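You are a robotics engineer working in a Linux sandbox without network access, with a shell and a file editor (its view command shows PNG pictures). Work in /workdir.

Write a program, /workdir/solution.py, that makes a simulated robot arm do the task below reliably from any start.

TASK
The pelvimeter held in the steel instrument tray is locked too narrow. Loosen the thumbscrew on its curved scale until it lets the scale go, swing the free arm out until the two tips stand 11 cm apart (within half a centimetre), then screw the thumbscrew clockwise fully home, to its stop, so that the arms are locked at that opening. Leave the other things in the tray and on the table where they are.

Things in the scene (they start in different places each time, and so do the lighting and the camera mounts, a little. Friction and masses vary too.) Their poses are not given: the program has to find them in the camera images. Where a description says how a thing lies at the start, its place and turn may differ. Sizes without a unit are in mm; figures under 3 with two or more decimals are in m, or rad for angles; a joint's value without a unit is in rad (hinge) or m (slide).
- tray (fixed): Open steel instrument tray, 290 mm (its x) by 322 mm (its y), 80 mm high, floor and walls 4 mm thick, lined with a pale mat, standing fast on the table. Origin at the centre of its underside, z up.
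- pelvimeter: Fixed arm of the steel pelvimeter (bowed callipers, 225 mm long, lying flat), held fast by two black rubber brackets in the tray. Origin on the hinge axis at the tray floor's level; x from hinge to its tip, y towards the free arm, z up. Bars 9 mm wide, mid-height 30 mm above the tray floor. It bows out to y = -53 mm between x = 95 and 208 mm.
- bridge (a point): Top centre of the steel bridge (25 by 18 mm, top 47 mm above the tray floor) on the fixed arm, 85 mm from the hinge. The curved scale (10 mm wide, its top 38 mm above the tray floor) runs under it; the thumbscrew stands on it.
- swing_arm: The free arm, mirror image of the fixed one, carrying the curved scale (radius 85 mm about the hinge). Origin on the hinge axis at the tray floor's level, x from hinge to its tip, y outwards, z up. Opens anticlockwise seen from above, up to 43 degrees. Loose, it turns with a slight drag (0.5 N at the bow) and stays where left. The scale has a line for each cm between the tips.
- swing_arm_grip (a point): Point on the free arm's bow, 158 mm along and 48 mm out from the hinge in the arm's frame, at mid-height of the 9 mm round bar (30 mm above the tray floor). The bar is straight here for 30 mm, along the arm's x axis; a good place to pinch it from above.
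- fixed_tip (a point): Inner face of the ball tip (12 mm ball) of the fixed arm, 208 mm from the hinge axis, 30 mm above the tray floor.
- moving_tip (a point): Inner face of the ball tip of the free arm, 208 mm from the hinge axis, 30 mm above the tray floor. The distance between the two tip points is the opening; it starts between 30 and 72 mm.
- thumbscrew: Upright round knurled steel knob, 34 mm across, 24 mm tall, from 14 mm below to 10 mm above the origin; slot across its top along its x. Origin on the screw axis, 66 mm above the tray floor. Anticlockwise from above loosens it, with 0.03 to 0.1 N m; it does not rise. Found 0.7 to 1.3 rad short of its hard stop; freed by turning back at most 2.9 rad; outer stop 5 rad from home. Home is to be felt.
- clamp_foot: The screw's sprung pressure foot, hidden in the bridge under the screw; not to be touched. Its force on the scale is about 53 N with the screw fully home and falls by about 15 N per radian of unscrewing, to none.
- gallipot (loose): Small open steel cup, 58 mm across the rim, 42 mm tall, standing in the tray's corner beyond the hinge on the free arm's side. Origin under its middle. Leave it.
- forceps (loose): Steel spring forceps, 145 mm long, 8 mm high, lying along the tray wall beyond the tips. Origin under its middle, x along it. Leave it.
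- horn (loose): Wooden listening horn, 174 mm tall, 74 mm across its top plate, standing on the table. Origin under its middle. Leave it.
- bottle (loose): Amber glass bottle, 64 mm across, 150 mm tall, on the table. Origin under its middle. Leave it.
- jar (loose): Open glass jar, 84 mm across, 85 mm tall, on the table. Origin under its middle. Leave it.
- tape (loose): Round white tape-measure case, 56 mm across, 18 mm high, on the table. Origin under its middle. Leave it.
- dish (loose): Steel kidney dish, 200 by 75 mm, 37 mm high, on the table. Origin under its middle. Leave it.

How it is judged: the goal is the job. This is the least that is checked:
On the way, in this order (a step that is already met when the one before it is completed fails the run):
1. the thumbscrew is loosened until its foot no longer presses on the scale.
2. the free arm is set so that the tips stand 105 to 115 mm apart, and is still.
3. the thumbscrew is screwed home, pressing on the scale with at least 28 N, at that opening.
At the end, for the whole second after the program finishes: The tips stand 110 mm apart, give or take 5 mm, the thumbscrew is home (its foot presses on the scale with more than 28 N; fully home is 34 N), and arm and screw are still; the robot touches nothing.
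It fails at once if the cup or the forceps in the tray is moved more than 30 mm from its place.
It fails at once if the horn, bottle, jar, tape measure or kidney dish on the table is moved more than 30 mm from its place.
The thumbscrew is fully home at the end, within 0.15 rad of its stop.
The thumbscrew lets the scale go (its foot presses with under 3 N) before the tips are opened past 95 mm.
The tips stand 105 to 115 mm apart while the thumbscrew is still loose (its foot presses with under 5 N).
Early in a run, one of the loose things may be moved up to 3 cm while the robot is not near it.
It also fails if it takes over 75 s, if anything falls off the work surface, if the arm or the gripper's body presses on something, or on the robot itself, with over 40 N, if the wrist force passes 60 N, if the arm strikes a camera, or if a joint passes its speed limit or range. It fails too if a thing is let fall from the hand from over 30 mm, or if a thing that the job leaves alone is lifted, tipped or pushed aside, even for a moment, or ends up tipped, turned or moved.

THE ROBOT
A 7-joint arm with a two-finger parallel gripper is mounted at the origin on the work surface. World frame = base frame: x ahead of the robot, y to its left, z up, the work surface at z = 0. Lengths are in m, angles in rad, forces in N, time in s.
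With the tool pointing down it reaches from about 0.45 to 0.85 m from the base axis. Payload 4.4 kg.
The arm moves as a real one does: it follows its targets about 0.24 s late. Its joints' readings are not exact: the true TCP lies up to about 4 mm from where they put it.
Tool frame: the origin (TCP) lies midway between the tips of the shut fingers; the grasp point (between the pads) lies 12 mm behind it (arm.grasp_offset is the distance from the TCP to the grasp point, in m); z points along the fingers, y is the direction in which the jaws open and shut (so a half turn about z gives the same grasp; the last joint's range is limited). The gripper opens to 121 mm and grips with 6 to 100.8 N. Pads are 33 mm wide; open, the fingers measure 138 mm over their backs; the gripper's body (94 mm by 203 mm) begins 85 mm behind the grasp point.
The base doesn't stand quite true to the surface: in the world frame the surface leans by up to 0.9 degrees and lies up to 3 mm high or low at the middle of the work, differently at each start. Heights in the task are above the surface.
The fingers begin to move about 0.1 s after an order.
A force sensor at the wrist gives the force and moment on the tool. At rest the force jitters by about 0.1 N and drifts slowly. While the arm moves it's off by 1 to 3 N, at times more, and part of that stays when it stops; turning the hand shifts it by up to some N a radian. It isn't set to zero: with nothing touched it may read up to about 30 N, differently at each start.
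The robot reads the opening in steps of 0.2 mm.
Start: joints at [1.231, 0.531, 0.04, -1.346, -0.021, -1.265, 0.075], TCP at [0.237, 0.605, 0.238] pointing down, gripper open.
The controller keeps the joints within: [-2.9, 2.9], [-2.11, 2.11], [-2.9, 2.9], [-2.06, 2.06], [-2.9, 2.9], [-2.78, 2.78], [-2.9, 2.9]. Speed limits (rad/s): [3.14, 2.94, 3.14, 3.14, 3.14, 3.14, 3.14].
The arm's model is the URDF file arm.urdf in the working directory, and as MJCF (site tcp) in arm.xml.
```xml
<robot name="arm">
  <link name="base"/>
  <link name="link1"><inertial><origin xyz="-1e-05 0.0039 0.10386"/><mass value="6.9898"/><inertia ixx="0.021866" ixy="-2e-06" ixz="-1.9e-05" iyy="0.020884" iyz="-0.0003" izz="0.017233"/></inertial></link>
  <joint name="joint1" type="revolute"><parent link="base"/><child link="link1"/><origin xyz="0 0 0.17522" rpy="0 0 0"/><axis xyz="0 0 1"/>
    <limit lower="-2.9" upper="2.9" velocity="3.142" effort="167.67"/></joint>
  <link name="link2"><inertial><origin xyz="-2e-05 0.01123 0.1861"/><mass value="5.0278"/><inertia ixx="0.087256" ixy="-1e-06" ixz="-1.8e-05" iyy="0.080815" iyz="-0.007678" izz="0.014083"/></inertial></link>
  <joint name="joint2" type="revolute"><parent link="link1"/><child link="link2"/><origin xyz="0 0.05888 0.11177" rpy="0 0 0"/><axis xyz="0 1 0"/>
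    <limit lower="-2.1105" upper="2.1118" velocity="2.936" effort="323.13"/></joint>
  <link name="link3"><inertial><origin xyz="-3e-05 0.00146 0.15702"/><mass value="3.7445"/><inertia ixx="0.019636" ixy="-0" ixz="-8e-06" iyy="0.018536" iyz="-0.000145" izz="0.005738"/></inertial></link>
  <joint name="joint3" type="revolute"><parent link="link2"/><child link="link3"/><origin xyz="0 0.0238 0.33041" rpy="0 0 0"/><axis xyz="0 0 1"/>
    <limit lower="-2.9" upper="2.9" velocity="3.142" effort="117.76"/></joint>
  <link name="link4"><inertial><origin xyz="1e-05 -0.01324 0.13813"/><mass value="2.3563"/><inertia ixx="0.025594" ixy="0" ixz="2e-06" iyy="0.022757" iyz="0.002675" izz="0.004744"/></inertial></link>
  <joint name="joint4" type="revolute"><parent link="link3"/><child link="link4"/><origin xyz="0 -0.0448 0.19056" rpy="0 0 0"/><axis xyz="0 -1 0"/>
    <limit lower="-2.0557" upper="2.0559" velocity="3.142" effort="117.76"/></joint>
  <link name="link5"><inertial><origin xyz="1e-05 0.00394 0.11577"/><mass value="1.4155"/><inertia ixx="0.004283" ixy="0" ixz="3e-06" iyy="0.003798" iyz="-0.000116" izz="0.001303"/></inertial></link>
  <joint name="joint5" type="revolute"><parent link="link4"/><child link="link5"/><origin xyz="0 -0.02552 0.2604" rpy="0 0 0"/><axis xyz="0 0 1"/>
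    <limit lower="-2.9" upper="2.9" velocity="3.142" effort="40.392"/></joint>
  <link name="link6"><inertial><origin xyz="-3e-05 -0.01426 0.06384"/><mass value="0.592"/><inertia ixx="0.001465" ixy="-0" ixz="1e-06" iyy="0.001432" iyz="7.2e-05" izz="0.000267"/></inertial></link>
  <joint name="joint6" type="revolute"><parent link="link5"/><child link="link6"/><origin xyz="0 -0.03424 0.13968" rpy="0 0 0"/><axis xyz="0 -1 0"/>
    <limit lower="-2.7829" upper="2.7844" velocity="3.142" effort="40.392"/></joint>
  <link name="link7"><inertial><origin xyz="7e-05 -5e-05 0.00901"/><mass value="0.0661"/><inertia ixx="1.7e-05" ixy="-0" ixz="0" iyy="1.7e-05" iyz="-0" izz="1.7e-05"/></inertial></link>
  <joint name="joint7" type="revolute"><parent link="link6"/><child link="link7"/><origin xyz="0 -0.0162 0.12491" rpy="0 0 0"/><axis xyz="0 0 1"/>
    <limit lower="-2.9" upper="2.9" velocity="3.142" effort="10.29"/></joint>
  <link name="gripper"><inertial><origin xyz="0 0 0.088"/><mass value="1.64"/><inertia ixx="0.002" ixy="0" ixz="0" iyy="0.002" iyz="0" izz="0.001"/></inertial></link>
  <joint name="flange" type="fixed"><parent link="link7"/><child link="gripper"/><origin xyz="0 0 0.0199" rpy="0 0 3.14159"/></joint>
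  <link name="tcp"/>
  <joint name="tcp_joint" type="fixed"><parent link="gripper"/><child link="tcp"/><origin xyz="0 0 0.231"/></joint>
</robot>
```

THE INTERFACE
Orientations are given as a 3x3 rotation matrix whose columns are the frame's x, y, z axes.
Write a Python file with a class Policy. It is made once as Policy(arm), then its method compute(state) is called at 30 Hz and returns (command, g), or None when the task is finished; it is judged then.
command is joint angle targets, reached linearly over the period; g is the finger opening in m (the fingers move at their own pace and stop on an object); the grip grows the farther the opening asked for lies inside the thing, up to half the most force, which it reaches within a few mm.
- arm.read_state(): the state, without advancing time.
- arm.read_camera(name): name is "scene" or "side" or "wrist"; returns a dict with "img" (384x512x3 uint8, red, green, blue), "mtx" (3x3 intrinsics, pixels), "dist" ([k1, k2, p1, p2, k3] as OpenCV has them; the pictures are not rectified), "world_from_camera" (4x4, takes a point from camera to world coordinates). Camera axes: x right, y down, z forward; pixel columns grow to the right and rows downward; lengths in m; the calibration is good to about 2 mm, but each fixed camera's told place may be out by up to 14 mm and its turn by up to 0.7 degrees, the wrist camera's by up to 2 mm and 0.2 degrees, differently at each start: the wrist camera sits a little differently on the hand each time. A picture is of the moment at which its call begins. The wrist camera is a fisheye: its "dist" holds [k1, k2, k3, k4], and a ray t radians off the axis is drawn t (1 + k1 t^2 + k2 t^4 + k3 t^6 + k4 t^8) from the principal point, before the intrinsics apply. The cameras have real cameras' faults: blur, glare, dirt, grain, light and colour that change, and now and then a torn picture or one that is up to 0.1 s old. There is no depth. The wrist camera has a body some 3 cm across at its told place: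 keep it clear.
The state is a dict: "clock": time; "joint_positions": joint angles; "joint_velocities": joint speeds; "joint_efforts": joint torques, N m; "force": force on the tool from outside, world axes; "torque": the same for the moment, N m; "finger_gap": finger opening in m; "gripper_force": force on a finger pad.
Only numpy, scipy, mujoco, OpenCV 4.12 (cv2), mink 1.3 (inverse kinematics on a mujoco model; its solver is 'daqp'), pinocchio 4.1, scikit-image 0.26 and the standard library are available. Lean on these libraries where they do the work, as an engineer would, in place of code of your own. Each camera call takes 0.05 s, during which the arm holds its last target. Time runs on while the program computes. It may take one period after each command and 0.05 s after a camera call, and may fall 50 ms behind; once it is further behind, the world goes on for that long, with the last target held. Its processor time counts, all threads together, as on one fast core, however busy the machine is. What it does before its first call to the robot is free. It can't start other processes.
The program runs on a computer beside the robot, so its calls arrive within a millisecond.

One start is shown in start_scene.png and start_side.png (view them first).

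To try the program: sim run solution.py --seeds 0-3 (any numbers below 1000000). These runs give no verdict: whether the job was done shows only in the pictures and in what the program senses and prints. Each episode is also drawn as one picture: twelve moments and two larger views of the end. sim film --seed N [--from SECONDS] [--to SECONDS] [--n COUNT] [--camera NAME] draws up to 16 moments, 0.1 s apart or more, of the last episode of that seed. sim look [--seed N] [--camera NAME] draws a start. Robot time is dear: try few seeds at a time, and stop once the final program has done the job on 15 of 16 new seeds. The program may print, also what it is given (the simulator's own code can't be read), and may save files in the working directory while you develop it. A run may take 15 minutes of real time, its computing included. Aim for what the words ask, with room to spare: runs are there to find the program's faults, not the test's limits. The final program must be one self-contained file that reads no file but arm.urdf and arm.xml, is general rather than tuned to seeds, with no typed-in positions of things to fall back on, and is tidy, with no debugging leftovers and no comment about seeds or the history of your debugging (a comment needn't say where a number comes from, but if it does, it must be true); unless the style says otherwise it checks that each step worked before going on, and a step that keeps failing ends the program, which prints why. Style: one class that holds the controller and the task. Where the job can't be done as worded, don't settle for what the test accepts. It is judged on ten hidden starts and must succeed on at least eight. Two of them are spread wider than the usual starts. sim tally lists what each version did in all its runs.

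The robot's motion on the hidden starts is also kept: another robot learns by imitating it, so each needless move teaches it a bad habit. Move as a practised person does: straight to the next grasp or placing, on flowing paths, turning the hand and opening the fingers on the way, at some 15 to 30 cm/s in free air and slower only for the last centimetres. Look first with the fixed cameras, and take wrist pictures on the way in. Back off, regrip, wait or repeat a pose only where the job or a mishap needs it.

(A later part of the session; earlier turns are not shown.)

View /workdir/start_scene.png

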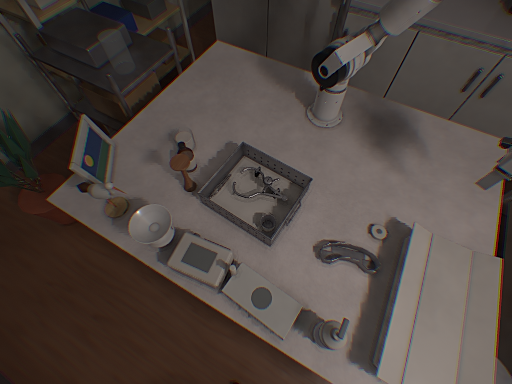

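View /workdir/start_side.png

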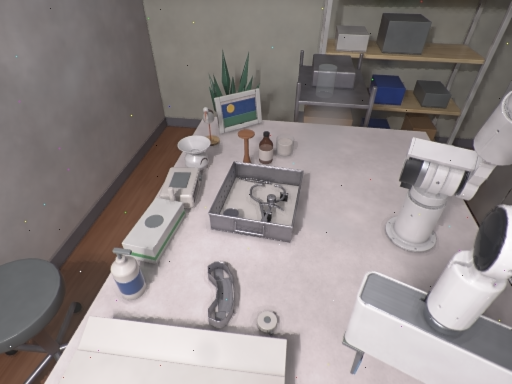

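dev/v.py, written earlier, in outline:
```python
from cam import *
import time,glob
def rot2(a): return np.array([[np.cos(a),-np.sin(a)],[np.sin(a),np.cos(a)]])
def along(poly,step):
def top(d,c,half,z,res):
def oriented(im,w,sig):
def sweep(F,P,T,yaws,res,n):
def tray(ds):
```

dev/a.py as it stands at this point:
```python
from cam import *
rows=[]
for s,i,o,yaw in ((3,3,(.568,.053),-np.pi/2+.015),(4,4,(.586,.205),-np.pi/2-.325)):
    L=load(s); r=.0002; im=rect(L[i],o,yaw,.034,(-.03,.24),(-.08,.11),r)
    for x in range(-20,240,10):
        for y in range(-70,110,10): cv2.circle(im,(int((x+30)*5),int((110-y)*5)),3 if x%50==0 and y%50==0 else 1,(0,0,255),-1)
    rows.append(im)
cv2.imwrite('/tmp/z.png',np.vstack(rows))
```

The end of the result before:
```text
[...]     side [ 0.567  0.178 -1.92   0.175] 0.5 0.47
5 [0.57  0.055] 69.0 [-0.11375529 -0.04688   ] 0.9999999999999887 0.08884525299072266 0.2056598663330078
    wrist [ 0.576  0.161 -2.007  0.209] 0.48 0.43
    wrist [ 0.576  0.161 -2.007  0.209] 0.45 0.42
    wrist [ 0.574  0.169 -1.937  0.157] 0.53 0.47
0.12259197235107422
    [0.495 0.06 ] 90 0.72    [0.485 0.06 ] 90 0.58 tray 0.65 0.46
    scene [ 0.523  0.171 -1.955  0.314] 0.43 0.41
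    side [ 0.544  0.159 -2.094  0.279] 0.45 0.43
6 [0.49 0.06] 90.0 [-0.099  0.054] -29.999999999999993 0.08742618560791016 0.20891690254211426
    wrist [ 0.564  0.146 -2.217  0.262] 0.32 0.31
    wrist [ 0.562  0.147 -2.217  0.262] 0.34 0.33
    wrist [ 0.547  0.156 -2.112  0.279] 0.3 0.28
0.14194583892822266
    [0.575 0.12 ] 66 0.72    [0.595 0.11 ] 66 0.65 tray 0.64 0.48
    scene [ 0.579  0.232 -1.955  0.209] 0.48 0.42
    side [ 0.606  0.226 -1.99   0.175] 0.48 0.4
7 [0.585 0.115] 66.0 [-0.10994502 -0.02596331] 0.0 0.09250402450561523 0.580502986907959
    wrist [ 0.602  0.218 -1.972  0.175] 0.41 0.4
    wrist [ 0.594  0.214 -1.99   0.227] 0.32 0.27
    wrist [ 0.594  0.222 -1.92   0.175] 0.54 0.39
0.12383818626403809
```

```bash
cd /workdir; cat > dev/a.py <<'E'
from v import *
rows=[]
for s,i,c in ((2,0,(.55,-.05)),(2,1,(.55,-.05)),(5,0,(.57,.06)),(6,0,(.49,.06)),(6,1,(.49,.06))):
    im=top(load(s)[i],c,(.19,.19),.035,.003);F=oriented(im,1.5,.7)
    rows.append(cv2.resize(np.vstack([np.exp(im-im.max()),np.max(F,0)]),(380,760)))
A=np.hstack(rows);rows=[]
for s,i,c in ((2,3,(.55,-.05)),(3,3,(.6,-.05)),(5,4,(.57,.06)),(6,4,(.49,.06)),(7,3,(.58,.11))):
    im=top(load(s)[i],c,(.19,.19),.035,.0015);F=oriented(im,3,.7)
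    rows.append(cv2.resize(np.vstack([np.exp(im-im.max()),np.max(F,0)]),(380,760)))
cv2.imwrite('/tmp/z.png',np.vstack([A,np.hstack(rows)])*255)
E
python dev/a.py
```

View /tmp/z.png

```text
[ WARN:0@0.378] global loadsave.cpp:1063 imwrite_ Unsupported depth image for selected encoder is fallbacked to CV_8U.
```

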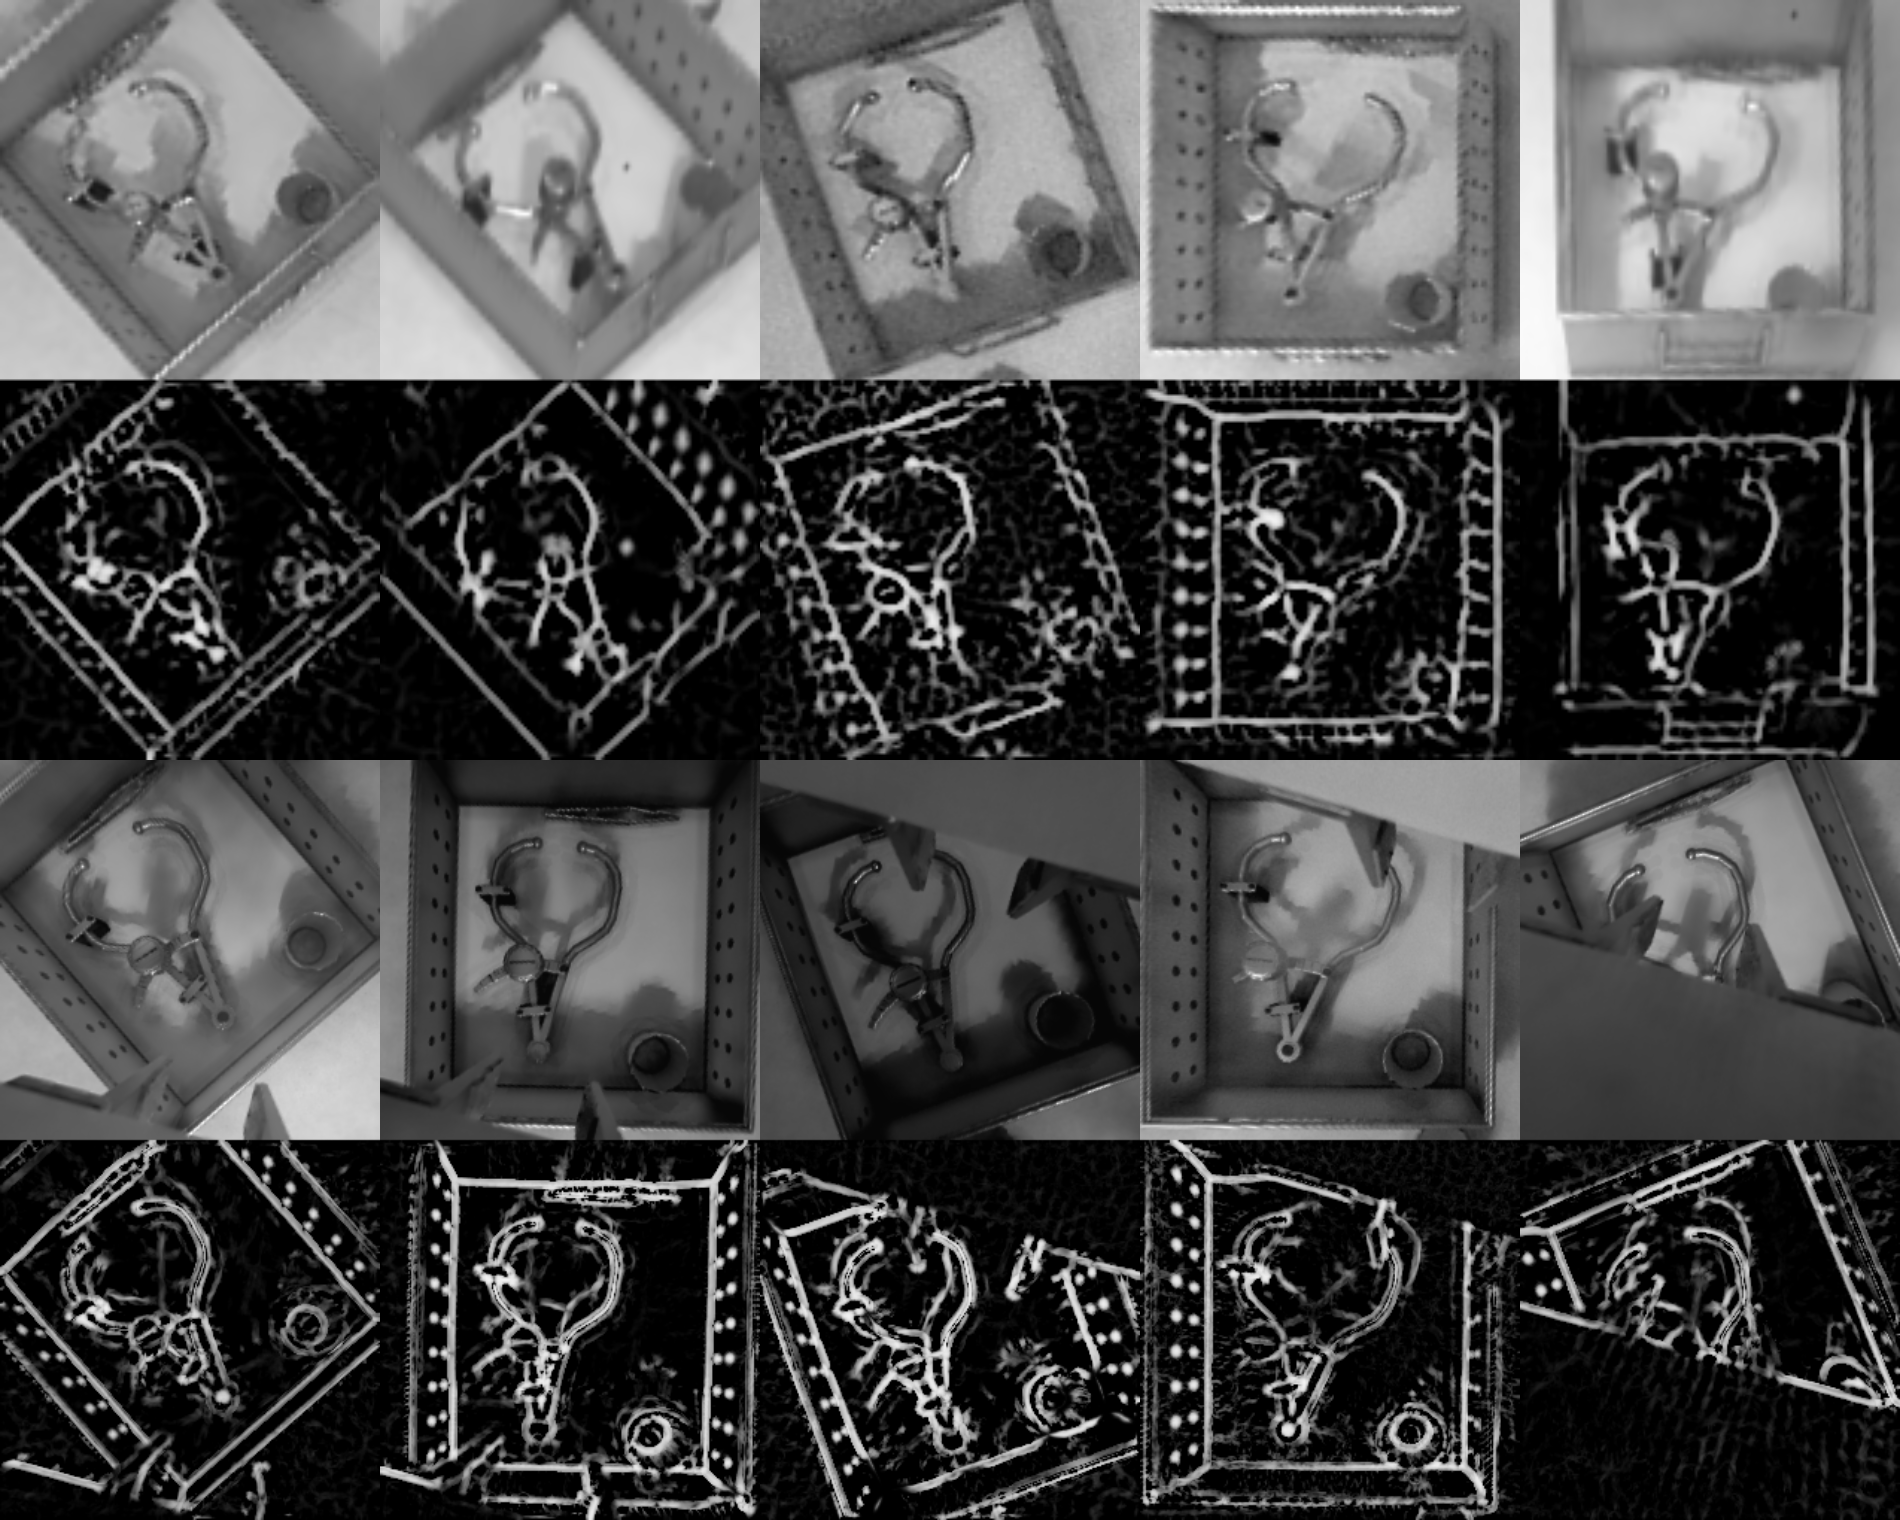

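```bash
cd /workdir; cat > dev/cal.py <<'E'
from v import *
from scipy.optimize import least_squares
from scipy.spatial.transform import Rotation as Rot
from scipy.ndimage import gaussian_filter1d
INIT={2:(.584,.017,-2.316,.27),3:(.568,.053,-1.556,.18),4:(.586,.205,-1.896,.31),5:(.572,.17,-1.92,.17),6:(.448,.162,-1.55,.34),7:(.596,.226,-1.95,.22)}
V0=np.array([(0,0),(93,9),(105,18),(128,42),(143,48),(173,48),(190,43),(202,30),(208,15),(208,6)])*1e-3
N=[max(1,round(np.linalg.norm(b-a)/.005)) for a,b in zip(V0[:-1],V0[1:])]
def model(V,x):
    P=[];T=[]
    for a,b,n in zip(V[:-1],V[1:],N):
        P+=[a+(b-a)*(i+.5)/n for i in range(n)];T+=[(b-a)/np.linalg.norm(b-a)]*n
    P=np.array(P);T=np.array(T)
    P=np.vstack([P*(1,-1)@rot2(x[3]).T,P@rot2(x[3]+x[4]).T]);T=np.vstack([T*(1,-1)@rot2(x[3]).T,T@rot2(x[3]+x[4]).T])
    return np.c_[P+x[:2],np.full(len(P),x[2])],np.c_[T,np.zeros(len(P))]
def measure(d,V,x,rng):
    P,T=model(V,x); c=d['world_from_camera'][:3,3]
    n=np.cross(T,P-c); n/=np.linalg.norm(n,axis=1)[:,None]
    m=round(rng/.0005); s=np.arange(-m-13,m+14)*.0005
    G=P[:,None,None]+n[:,None,None]*s[None,:,None,None]+T[:,None,None]*np.array([-.0015,0,.0015])[:,None]
    uv=project(d,G).astype('f4'); g=np.log(d['img'].astype('f4').mean(2)+6)
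    I=cv2.remap(g,uv.reshape(len(P),-1,2),None,cv2.INTER_CUBIC).reshape(len(P),-1,3).mean(2)
    e=gaussian_filter1d(I,1.2,axis=1,order=1)
    l,r=e[:,4:-22],e[:,22:-4]
    P0,_=model(V,np.array([0,0,0,0,0.])); flat=P0[:,0]<.093
    sc=np.where(flat[:,None],np.sqrt(np.maximum(-l*r,0)),np.sqrt(np.maximum(-l,0)*np.maximum(r,0)))
    k=sc[:,1:-1].argmax(1)+1;i=np.arange(len(P)); a,b,cc=sc[i,k-1],sc[i,k],sc[i,k+1]
    off=(k-m+np.clip(.5*(a-cc)/(a-2*b+cc-1e-9),-.5,.5))*.0005
    u=project(d,P); ok=(b>.01)&(u[:,1]<228)&~((u[:,1]>195)&(abs(abs(u[:,0]-256)-38)<18))
    fixed=i<len(P)//2; X=P0[:,0]
    ok&=~((X<.02)|(fixed&((X<.112)&(X>.066)|(abs(X-.042)<.009)|(abs(X-.16)<.012)))|(~fixed&(abs(X-.085)<.008)))
    return P+n*off[:,None],n,ok,b
if __name__=='__main__':
  views=[(s,i) for s in range(2,8) for i in (2,3,4) if (s,i) not in ((2,4),(3,4))]
  D=[load(s)[i] for s,i in views]; X=[np.array([*INIT[s][:2],.037,*INIT[s][2:]]) for s,i in views]; V=V0.copy()
  for it,rng in enumerate((.006,.004,.003,.002,.002,.002,.002)):
    M=[]
    for j,d in enumerate(D):
        Q,n,ok,b=measure(d,V,X[j],rng);M.append((Q,n,ok))
        X[j]=least_squares(lambda x:np.r_[((model(V,x)[0]-Q)*n).sum(1)[ok],(x[2]-.037)*.05],X[j],loss='cauchy',f_scale=rng/5,x_scale=[1,1,1,5,5]).x
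    if it>=2:
        def f(u):
            W=V0.copy();W[1:-1]=u[:16].reshape(-1,2); W[4,1]=W[5,1]=.048
            return np.r_[np.concatenate([((model(W,u[16+5*j:21+5*j])[0]-Q)*n).sum(1)[ok] for j,(Q,n,ok) in enumerate(M)]),(u[:16]-V0[1:-1].ravel())*.05,(u[18::5]-.037)*.02]
        u=least_squares(f,np.r_[V[1:-1].ravel(),np.ravel(X)],loss='cauchy',f_scale=.0004,max_nfev=8,x_scale='jac').x
        V[1:-1]=u[:16].reshape(-1,2);V[4,1]=V[5,1]=.048;X=list(u[16:].reshape(-1,5))
  np.set_printoptions(precision=1,suppress=True);print(V*1e3)
  mos=[[],[],[]]
  for j,d in enumerate(D):
    Q,n,ok=M[j]; r=((model(V,X[j])[0]-Q)*n).sum(1)[ok]
    print(views[j],X[j]*[1e3,1e3,1e3,57.3,57.3],ok.sum(),(abs(r)<.0007).sum(),np.median(abs(r))*1e3)
    if views[j][1]==4 or views[j][0]<4:
      mos[0].append(rect(d,X[j][:2],X[j][3],X[j][2],(-.03,.24),(-.08,.06),.0002))
      mos[1].append(rect(d,X[j][:2],X[j][3]+X[j][4],X[j][2],(-.03,.24),(-.08,.06),.0002))
      mos[2].append(rect(d,X[j][:2],X[j][3],X[j][2]+.046,(-.03,.24),(-.08,.06),.0002))
  out=[]
  for k,m in enumerate(mos):
    im=np.median(m,0).astype('u1')
    for x in range(-20,240,10):
        for y in range(-70,60,10): cv2.circle(im,(int((x+30)*5),int((60-y)*5)),3 if x%50==0 and y%50==0 else 1,(0,0,255),-1)
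    if k<2: cv2.polylines(im,[np.int32((V*(1,-1 if k else 1)+(.03,.06))*5000)],False,(0,255,0))
    out.append(im)
  cv2.imwrite('/tmp/z.png',np.vstack(out)); pickle.dump((views,X,V),open('data/cal.pk','wb'))
E
time python dev/cal.py
```

View /tmp/z.png

```text
[[  0.    0. ]
 [ 91.5   9.6]
 [106.3  16.8]
 [131.2  43.2]
 [144.8  48. ]
 [174.7  48. ]
 [188.6  44.2]
 [199.7  34.1]
 [207.1  19.5]
 [208.    6. ]]
(2, 2) [ 586.6   19.8   42.3 -130.7   14.2] 68 62 0.16318708734519566
(2, 3) [ 586.5   20.2   41.8 -130.5   14.1] 71 64 0.15703482673832178
(3, 2) [569.   54.2  44.4 -88.    8.1] 70 67 0.23434323978004182
(3, 3) [568.6  53.9  41.9 -88.1   8.3] 69 62 0.22368207764824471
(4, 2) [ 584.3  199.2   45.9 -106.    12. ] 56 44 0.12808433161481805
(4, 3) [ 592.7  202.9   22.7 -113.9   19.5] 35 21 0.4380894792481742
(4, 4) [ 584.   205.    43.3 -108.1   14. ] 62 52 0.19240358367851135
(5, 2) [ 572.4  164.2   47.1 -109.1    7.6] 64 58 0.1949557921688144
(5, 3) [ 571.4  164.1   44.7 -108.8    7.5] 55 51 0.0958075950225815
(5, 4) [ 572.5  173.    43.2 -109.4    7.7] 62 56 0.20205696594099293
(6, 2) [448.6 156.5  46.1 -85.8  16.3] 50 37 0.23973112485726406
(6, 3) [448.7 157.9  28.1 -90.2  19.6] 41 33 0.17334844147999962
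(6, 4) [454.5 163.8  56.7 -85.9  14.8] 65 51 0.19062942010564193
(7, 2) [ 600.2  218.    81.9 -107.1    4.9] 45 30 0.356549326214049
(7, 3) [ 595.5  219.2   44.7 -122.2   21.2] 26 25 0.08809384075813133
(7, 4) [ 596.2  223.2   47.4 -111.8   10.3] 72 66 0.17289118743185114

real	0m28.655s
user	0m39.048s
sys	0m1.761s
```

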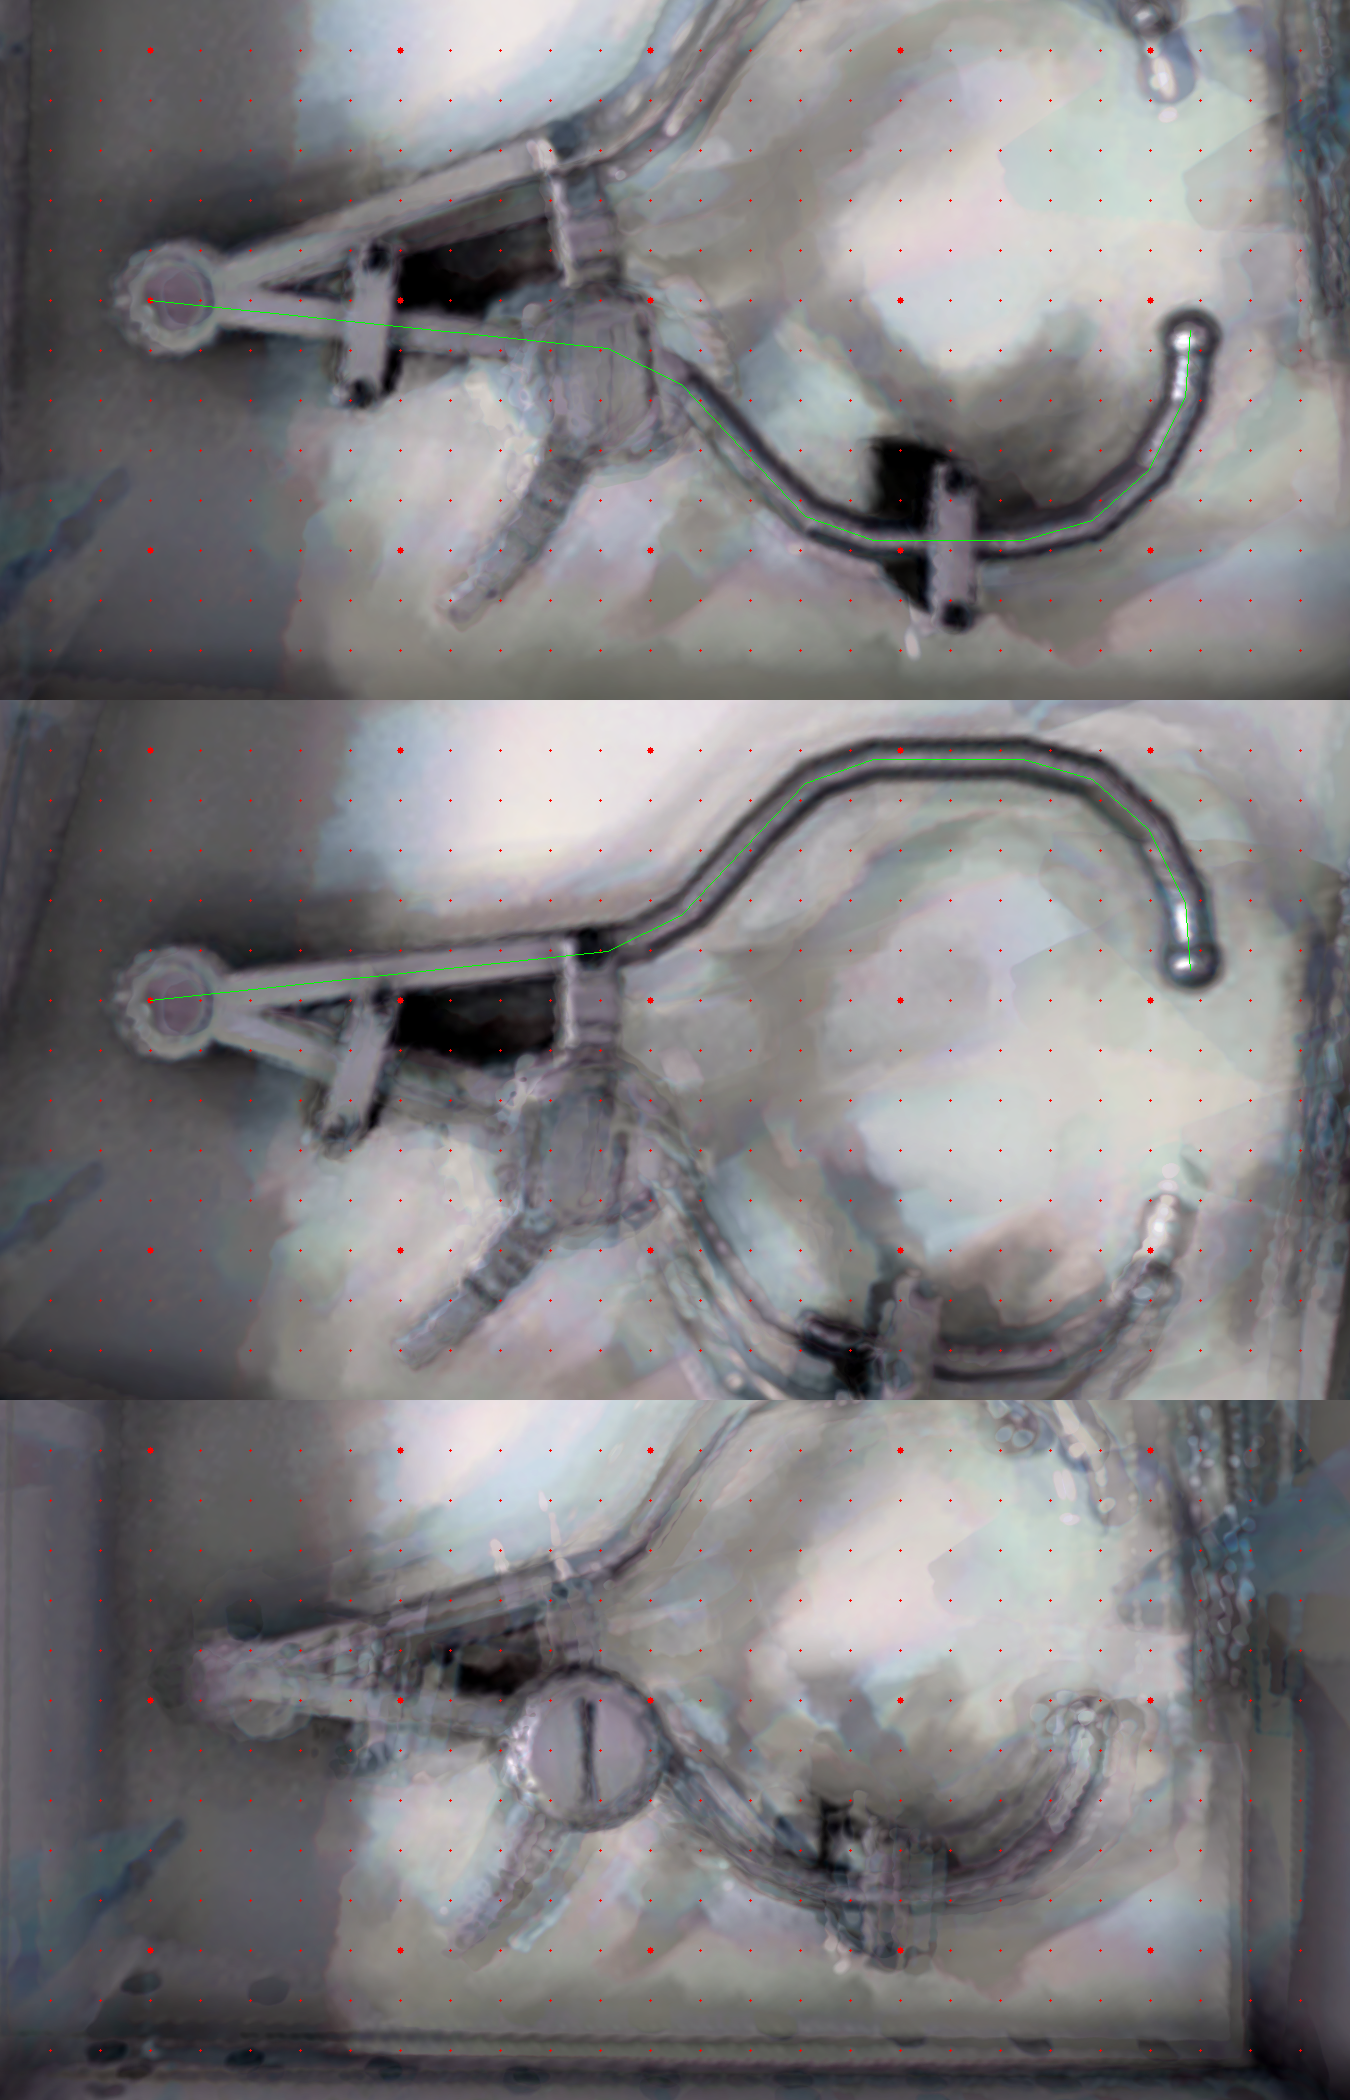

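```bash
cd /workdir; cat > dev/cal.py <<'E'
from v import *
from scipy.optimize import least_squares
from scipy.ndimage import gaussian_filter1d
INIT={2:(.584,.017,-2.28,.25),3:(.568,.057,-1.54,.145),4:(.585,.208,-1.887,.245),5:(.573,.175,-1.91,.135),6:(.448,.164,-1.53,.3),7:(.597,.226,-1.95,.18)}
V0=np.array([(0,0),(88.5,9.6),(103.5,17),(129,43.2),(143,48),(173,48),(187.6,44.2),(199.2,34.1),(207,19.5),(208,6)])*1e-3
N=[max(1,round(np.linalg.norm(b-a)/.005)) for a,b in zip(V0[:-1],V0[1:])]
def local(V,kn):
    P=[];T=[]
    for a,b,n in zip(V[:-1],V[1:],N):
        P+=[a+(b-a)*(i+.5)/n for i in range(n)];T+=[(b-a)/np.linalg.norm(b-a)]*n
    P=np.array(P);T=np.array(T);n=len(P)
    ah=np.radians([-45,-30,-15,0,15,30,45,60]);ak=np.radians(np.arange(0,180,15))
    u=lambda a:np.c_[np.cos(a),np.sin(a)]
    P=np.vstack([P*(1,-1),P,np.zeros((len(ah),2)),np.tile(.085*u(kn[0]),(len(ak),1))]);T=np.vstack([T*(1,-1),T,u(ah),u(ak)])
    kind=np.r_[np.zeros(n),np.ones(n),np.full(len(ah),2),np.full(len(ak),3)].astype(int)
    return P,T,kind
P0,_,KIND=local(V0,[0]);X0=P0[:,0]
FLAT=(X0<.088)|(KIND>1)
RAD=np.choose(KIND,[.0045,.0045,.0112,.017]);RAD[(KIND<2)&(abs(P0[:,1])<.009)&(X0>.2)]=.0055
def model(V,x,kn=[-.125]):
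    P,T,k=local(V,kn);a=x[3]+x[4]*(k==1);c,s=np.cos(a),np.sin(a)
    R=lambda P:np.c_[c*P[:,0]-s*P[:,1],s*P[:,0]+c*P[:,1]]
    return np.c_[R(P)+x[:2],x[2]+.034*(k==3)],np.c_[R(T),np.zeros(len(P))]
def measure(d,V,x,rng,kn):
    P,T=model(V,x,kn); c=d['world_from_camera'][:3,3]
    n=np.cross(T,P-c); n/=np.linalg.norm(n,axis=1)[:,None]
    w=np.where(KIND>1,RAD*np.hypot(n[:,0],n[:,1])+np.where(KIND==3,.011,.004)*abs(n[:,2]),RAD)
    m=round(rng/.0005); s=np.arange(-m-4,m+5)*.0005;E=[]
    g=np.log(d['img'].astype('f4').mean(2)+6)
    for sg in(-1,1):
        G=P[:,None,None]+n[:,None,None]*(s+sg*w[:,None])[:,:,None,None]+T[:,None,None]*np.array([-.0015,0,.0015])[:,None]
        uv=project(d,G).astype('f4')
        I=cv2.remap(g,uv.reshape(len(P),-1,2),None,cv2.INTER_CUBIC).reshape(len(P),-1,3).mean(2)
        E.append(gaussian_filter1d(I,1.2,axis=1,order=1)[:,4:-4])
    l,r=E
    sc=np.where(FLAT[:,None],np.sqrt(np.maximum(-l*r,0)),np.sqrt(np.maximum(-l,0)*np.maximum(r,0)))
    k=sc[:,1:-1].argmax(1)+1;i=np.arange(len(P)); a,b,cc=sc[i,k-1],sc[i,k],sc[i,k+1]
    off=(k-m+np.clip(.5*(a-cc)/(a-2*b+cc-1e-9),-.5,.5))*.0005
    u=project(d,P); ok=(b>.01)&(u[:,1]<228)&~((u[:,1]>195)&(abs(abs(u[:,0]-256)-38)<18))
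    X=X0
    ok&=(KIND>1)|~((X<.02)|((KIND==0)&((X<.112)&(X>.066)|(abs(X-.040)<.009)|(abs(X-.158)<.012)))|((KIND==1)&(abs(X-.085)<.008)))
    return P+n*off[:,None],n,ok,b
if __name__=='__main__':
  views=[(2,2),(2,3),(3,2),(3,3),(4,4),(5,4),(6,4),(7,4),(5,2)]
  D=[load(s)[i] for s,i in views]; X=[np.array([*INIT[s][:2],.037,*INIT[s][2:]]) for s,i in views]; X[-1][1]-=.006; V=V0.copy();kn=[-.125]
  for it,rng in enumerate((.005,.004,.003,.003,.003,.002,.002,.002)):
    M=[]
    for j,d in enumerate(D):
        Q,n,ok,b=measure(d,V,X[j],rng,kn);M.append((Q,n,ok))
        X[j]=least_squares(lambda x:np.r_[((model(V,x,kn)[0]-Q)*n).sum(1)[ok],(x[2]-.037)*.05],X[j],loss='cauchy',f_scale=rng/5,x_scale=[1,1,1,5,5]).x
    if it>=3:
        def f(u):
            W=V0.copy();W[1:-1]=u[:16].reshape(-1,2); W[4,1]=W[5,1]=.048
            return np.r_[np.concatenate([((model(W,u[16+5*j:21+5*j],u[-1:])[0]-Q)*n).sum(1)[ok] for j,(Q,n,ok) in enumerate(M)]),(u[:16]-V0[1:-1].ravel())*.05,(u[18:-1:5]-.037)*.02]
        u=least_squares(f,np.r_[V[1:-1].ravel(),np.ravel(X),kn],loss='cauchy',f_scale=.0005,max_nfev=8,x_scale='jac').x
        V[1:-1]=u[:16].reshape(-1,2);V[4,1]=V[5,1]=.048;X=list(u[16:-1].reshape(-1,5));kn=u[-1:]
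  print(kn);np.set_printoptions(precision=1,suppress=True,linewidth=200);print(V*1e3)
  mos=[[],[],[]]
  for j,d in enumerate(D):
    Q,n,ok=M[j]; R=((model(V,X[j],kn)[0]-Q)*n).sum(1);r=R[ok]
    print(views[j],X[j]*[1e3,1e3,1e3,57.3,57.3],ok.sum(),(abs(r)<.0007).sum(),np.median(abs(r))*1e3,'\n',R[KIND==2]*1e3,R[KIND==3]*1e3)
    if 1:
      mos[0].append(rect(d,X[j][:2],X[j][3],X[j][2],(-.03,.24),(-.08,.06),.0002))
      mos[1].append(rect(d,X[j][:2],X[j][3]+X[j][4],X[j][2],(-.03,.24),(-.08,.06),.0002))
      mos[2].append(rect(d,X[j][:2],X[j][3],X[j][2]+.046,(-.03,.24),(-.08,.06),.0002))
  out=[]
  for k,m in enumerate(mos):
    im=np.median(m,0).astype('u1')
    for x in range(-20,240,10):
        for y in range(-70,60,10): cv2.circle(im,(int((x+30)*5),int((60-y)*5)),3 if x%50==0 and y%50==0 else 1,(0,0,255),-1)
    if k<2: cv2.polylines(im,[np.int32((V*(1,-1 if k else 1)+(.03,.06))*5000)],False,(0,255,0))
    else: cv2.circle(im,(int((30+85*np.cos(kn[0]))*5),int((60-85*np.sin(kn[0]))*5)),85,(0,255,0))
    out.append(im)
  cv2.imwrite('/tmp/z.png',np.vstack(out)); pickle.dump((views,X,V),open('data/cal.pk','wb'))
E
time OMP_NUM_THREADS=1 python dev/cal.py
```

View /tmp/z.png

```text
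[-0.12347795]
[[  0.    0. ]
 [ 92.6  10.6]
 [104.5  17. ]
 [129.5  43.2]
 [143.4  48. ]
 [173.3  48. ]
 [188.   43.8]
 [199.5  33.4]
 [206.7  19.4]
 [208.    6. ]]
(2, 2) [ 583.4   16.5   34.9 -131.1   15.4] 81 70 0.21398570744187426 
 [ 0.4 -1.   0.2  0.5  0.6  0.5  0.9 -0.2] [-0.5  0.  -0.   0.1 -0.3  1.7  1.2  1.   1.1 -1.8  0.5  0.6]
(2, 3) [ 583.7   16.9   35.4 -131.2   15.3] 87 75 0.21000610880347498 
 [ 1.2 -1.5  0.3 -0.2 -0.2 -0.7  0.3  0. ] [ 0.  -0.5 -0.1  0.4 -0.2  1.8  0.6  1.   0.9  0.  -1.  -0.2]
(3, 2) [569.2  51.   37.9 -88.6   9. ] 86 66 0.3175458731379247 
 [ 0.6  1.  -0.8 -0.1  0.1  0.6 -1.2 -1. ] [ 0.7  1.5 -1.3 -1.3  1.2  0.4 -1.4 -0.1  0.5 -0.  -0.7 -1. ]
(3, 3) [568.4  50.5  34.8 -88.7   9.5] 84 73 0.23972300880316563 
 [-0.1 -0.2 -0.3  0.1  0.2  0.5  0.2 -0.1] [ 0.5  0.6 -1.4 -0.9 -1.5  0.6  1.5 -0.2 -0.2 -0.6 -0.7 -1. ]
(4, 4) [ 583.7  202.7   36.5 -108.9   15.4] 76 64 0.21243477264127944 
 [-0.4  0.   0.3 -0.2 -0.1  0.1  0.1  0.2] [ 0.2  1.6  1.6  1.5  1.6  1.7 -1.2  1.2 -1.4 -0.3 -0.1  0.1]
(5, 4) [ 571.3  169.8   35.7 -109.9    8.9] 79 74 0.18619180384606 
 [-0.  -0.4  0.   0.1 -0.1 -0.2 -0.3 -0.1] [ 0.   0.1  0.6 -0.3 -0.9  0.5  0.3 -0.5  0.3  0.4  0.3  0.4]
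(6, 4) [451.2 158.7  41.4 -87.4  17.6] 72 54 0.30528298869864057 
 [ 0.1  0.3 -0.6 -0.6 -0.  -0.   0.3 -0. ] [ 1.8  0.1 -1.2  1.6  0.5  0.4 -0.9  0.3  1.5  0.1  1.2  1.4]
(7, 4) [ 595.5  221.4   40.6 -112.3   11.5] 87 75 0.17942589501888906 
 [-0.1  0.   0.2  0.3  0.  -0.1 -0.   0.8] [ 0.5 -0.2 -0.6 -0.9 -1.7  0.4  0.2  0.2 -1.1  0.1  0.7  0.9]
(5, 2) [ 569.1  167.    24.3 -108.9    8.3] 69 40 0.5008332958801883 
 [-0.2 -0.1  0.  -0.1 -0.2 -0.3 -0.1 -0.6] [ 1.9 -0.9 -1.7 -1.   1.8  1.  -0.5 -0.9  1.2  0.   1.7 -1.4]

real	0m17.614s
user	0m15.876s
sys	0m2.394s
```

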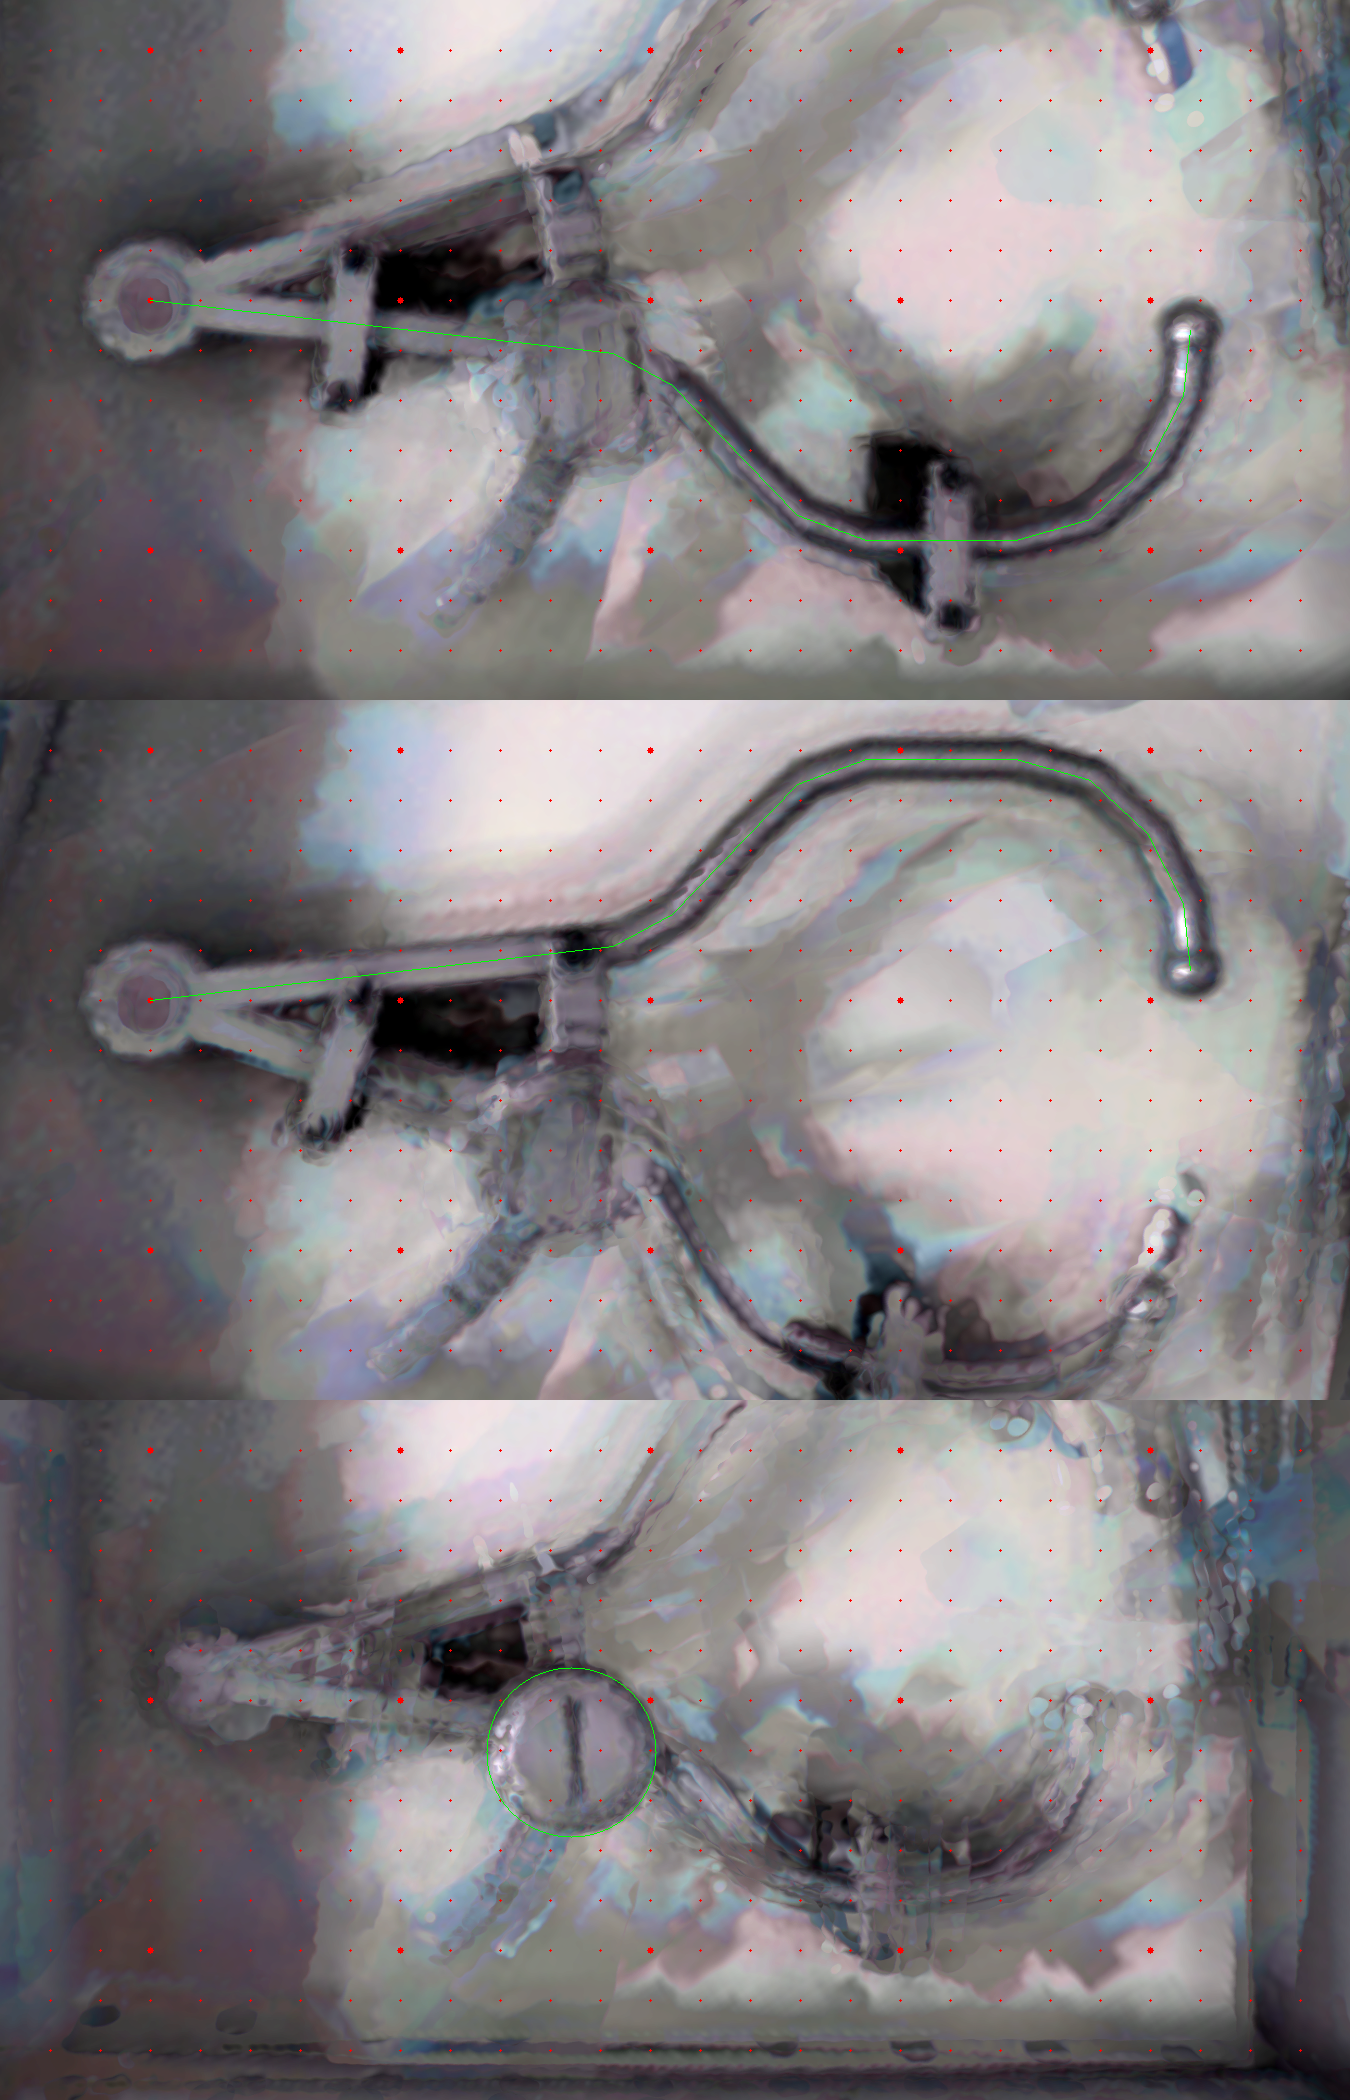

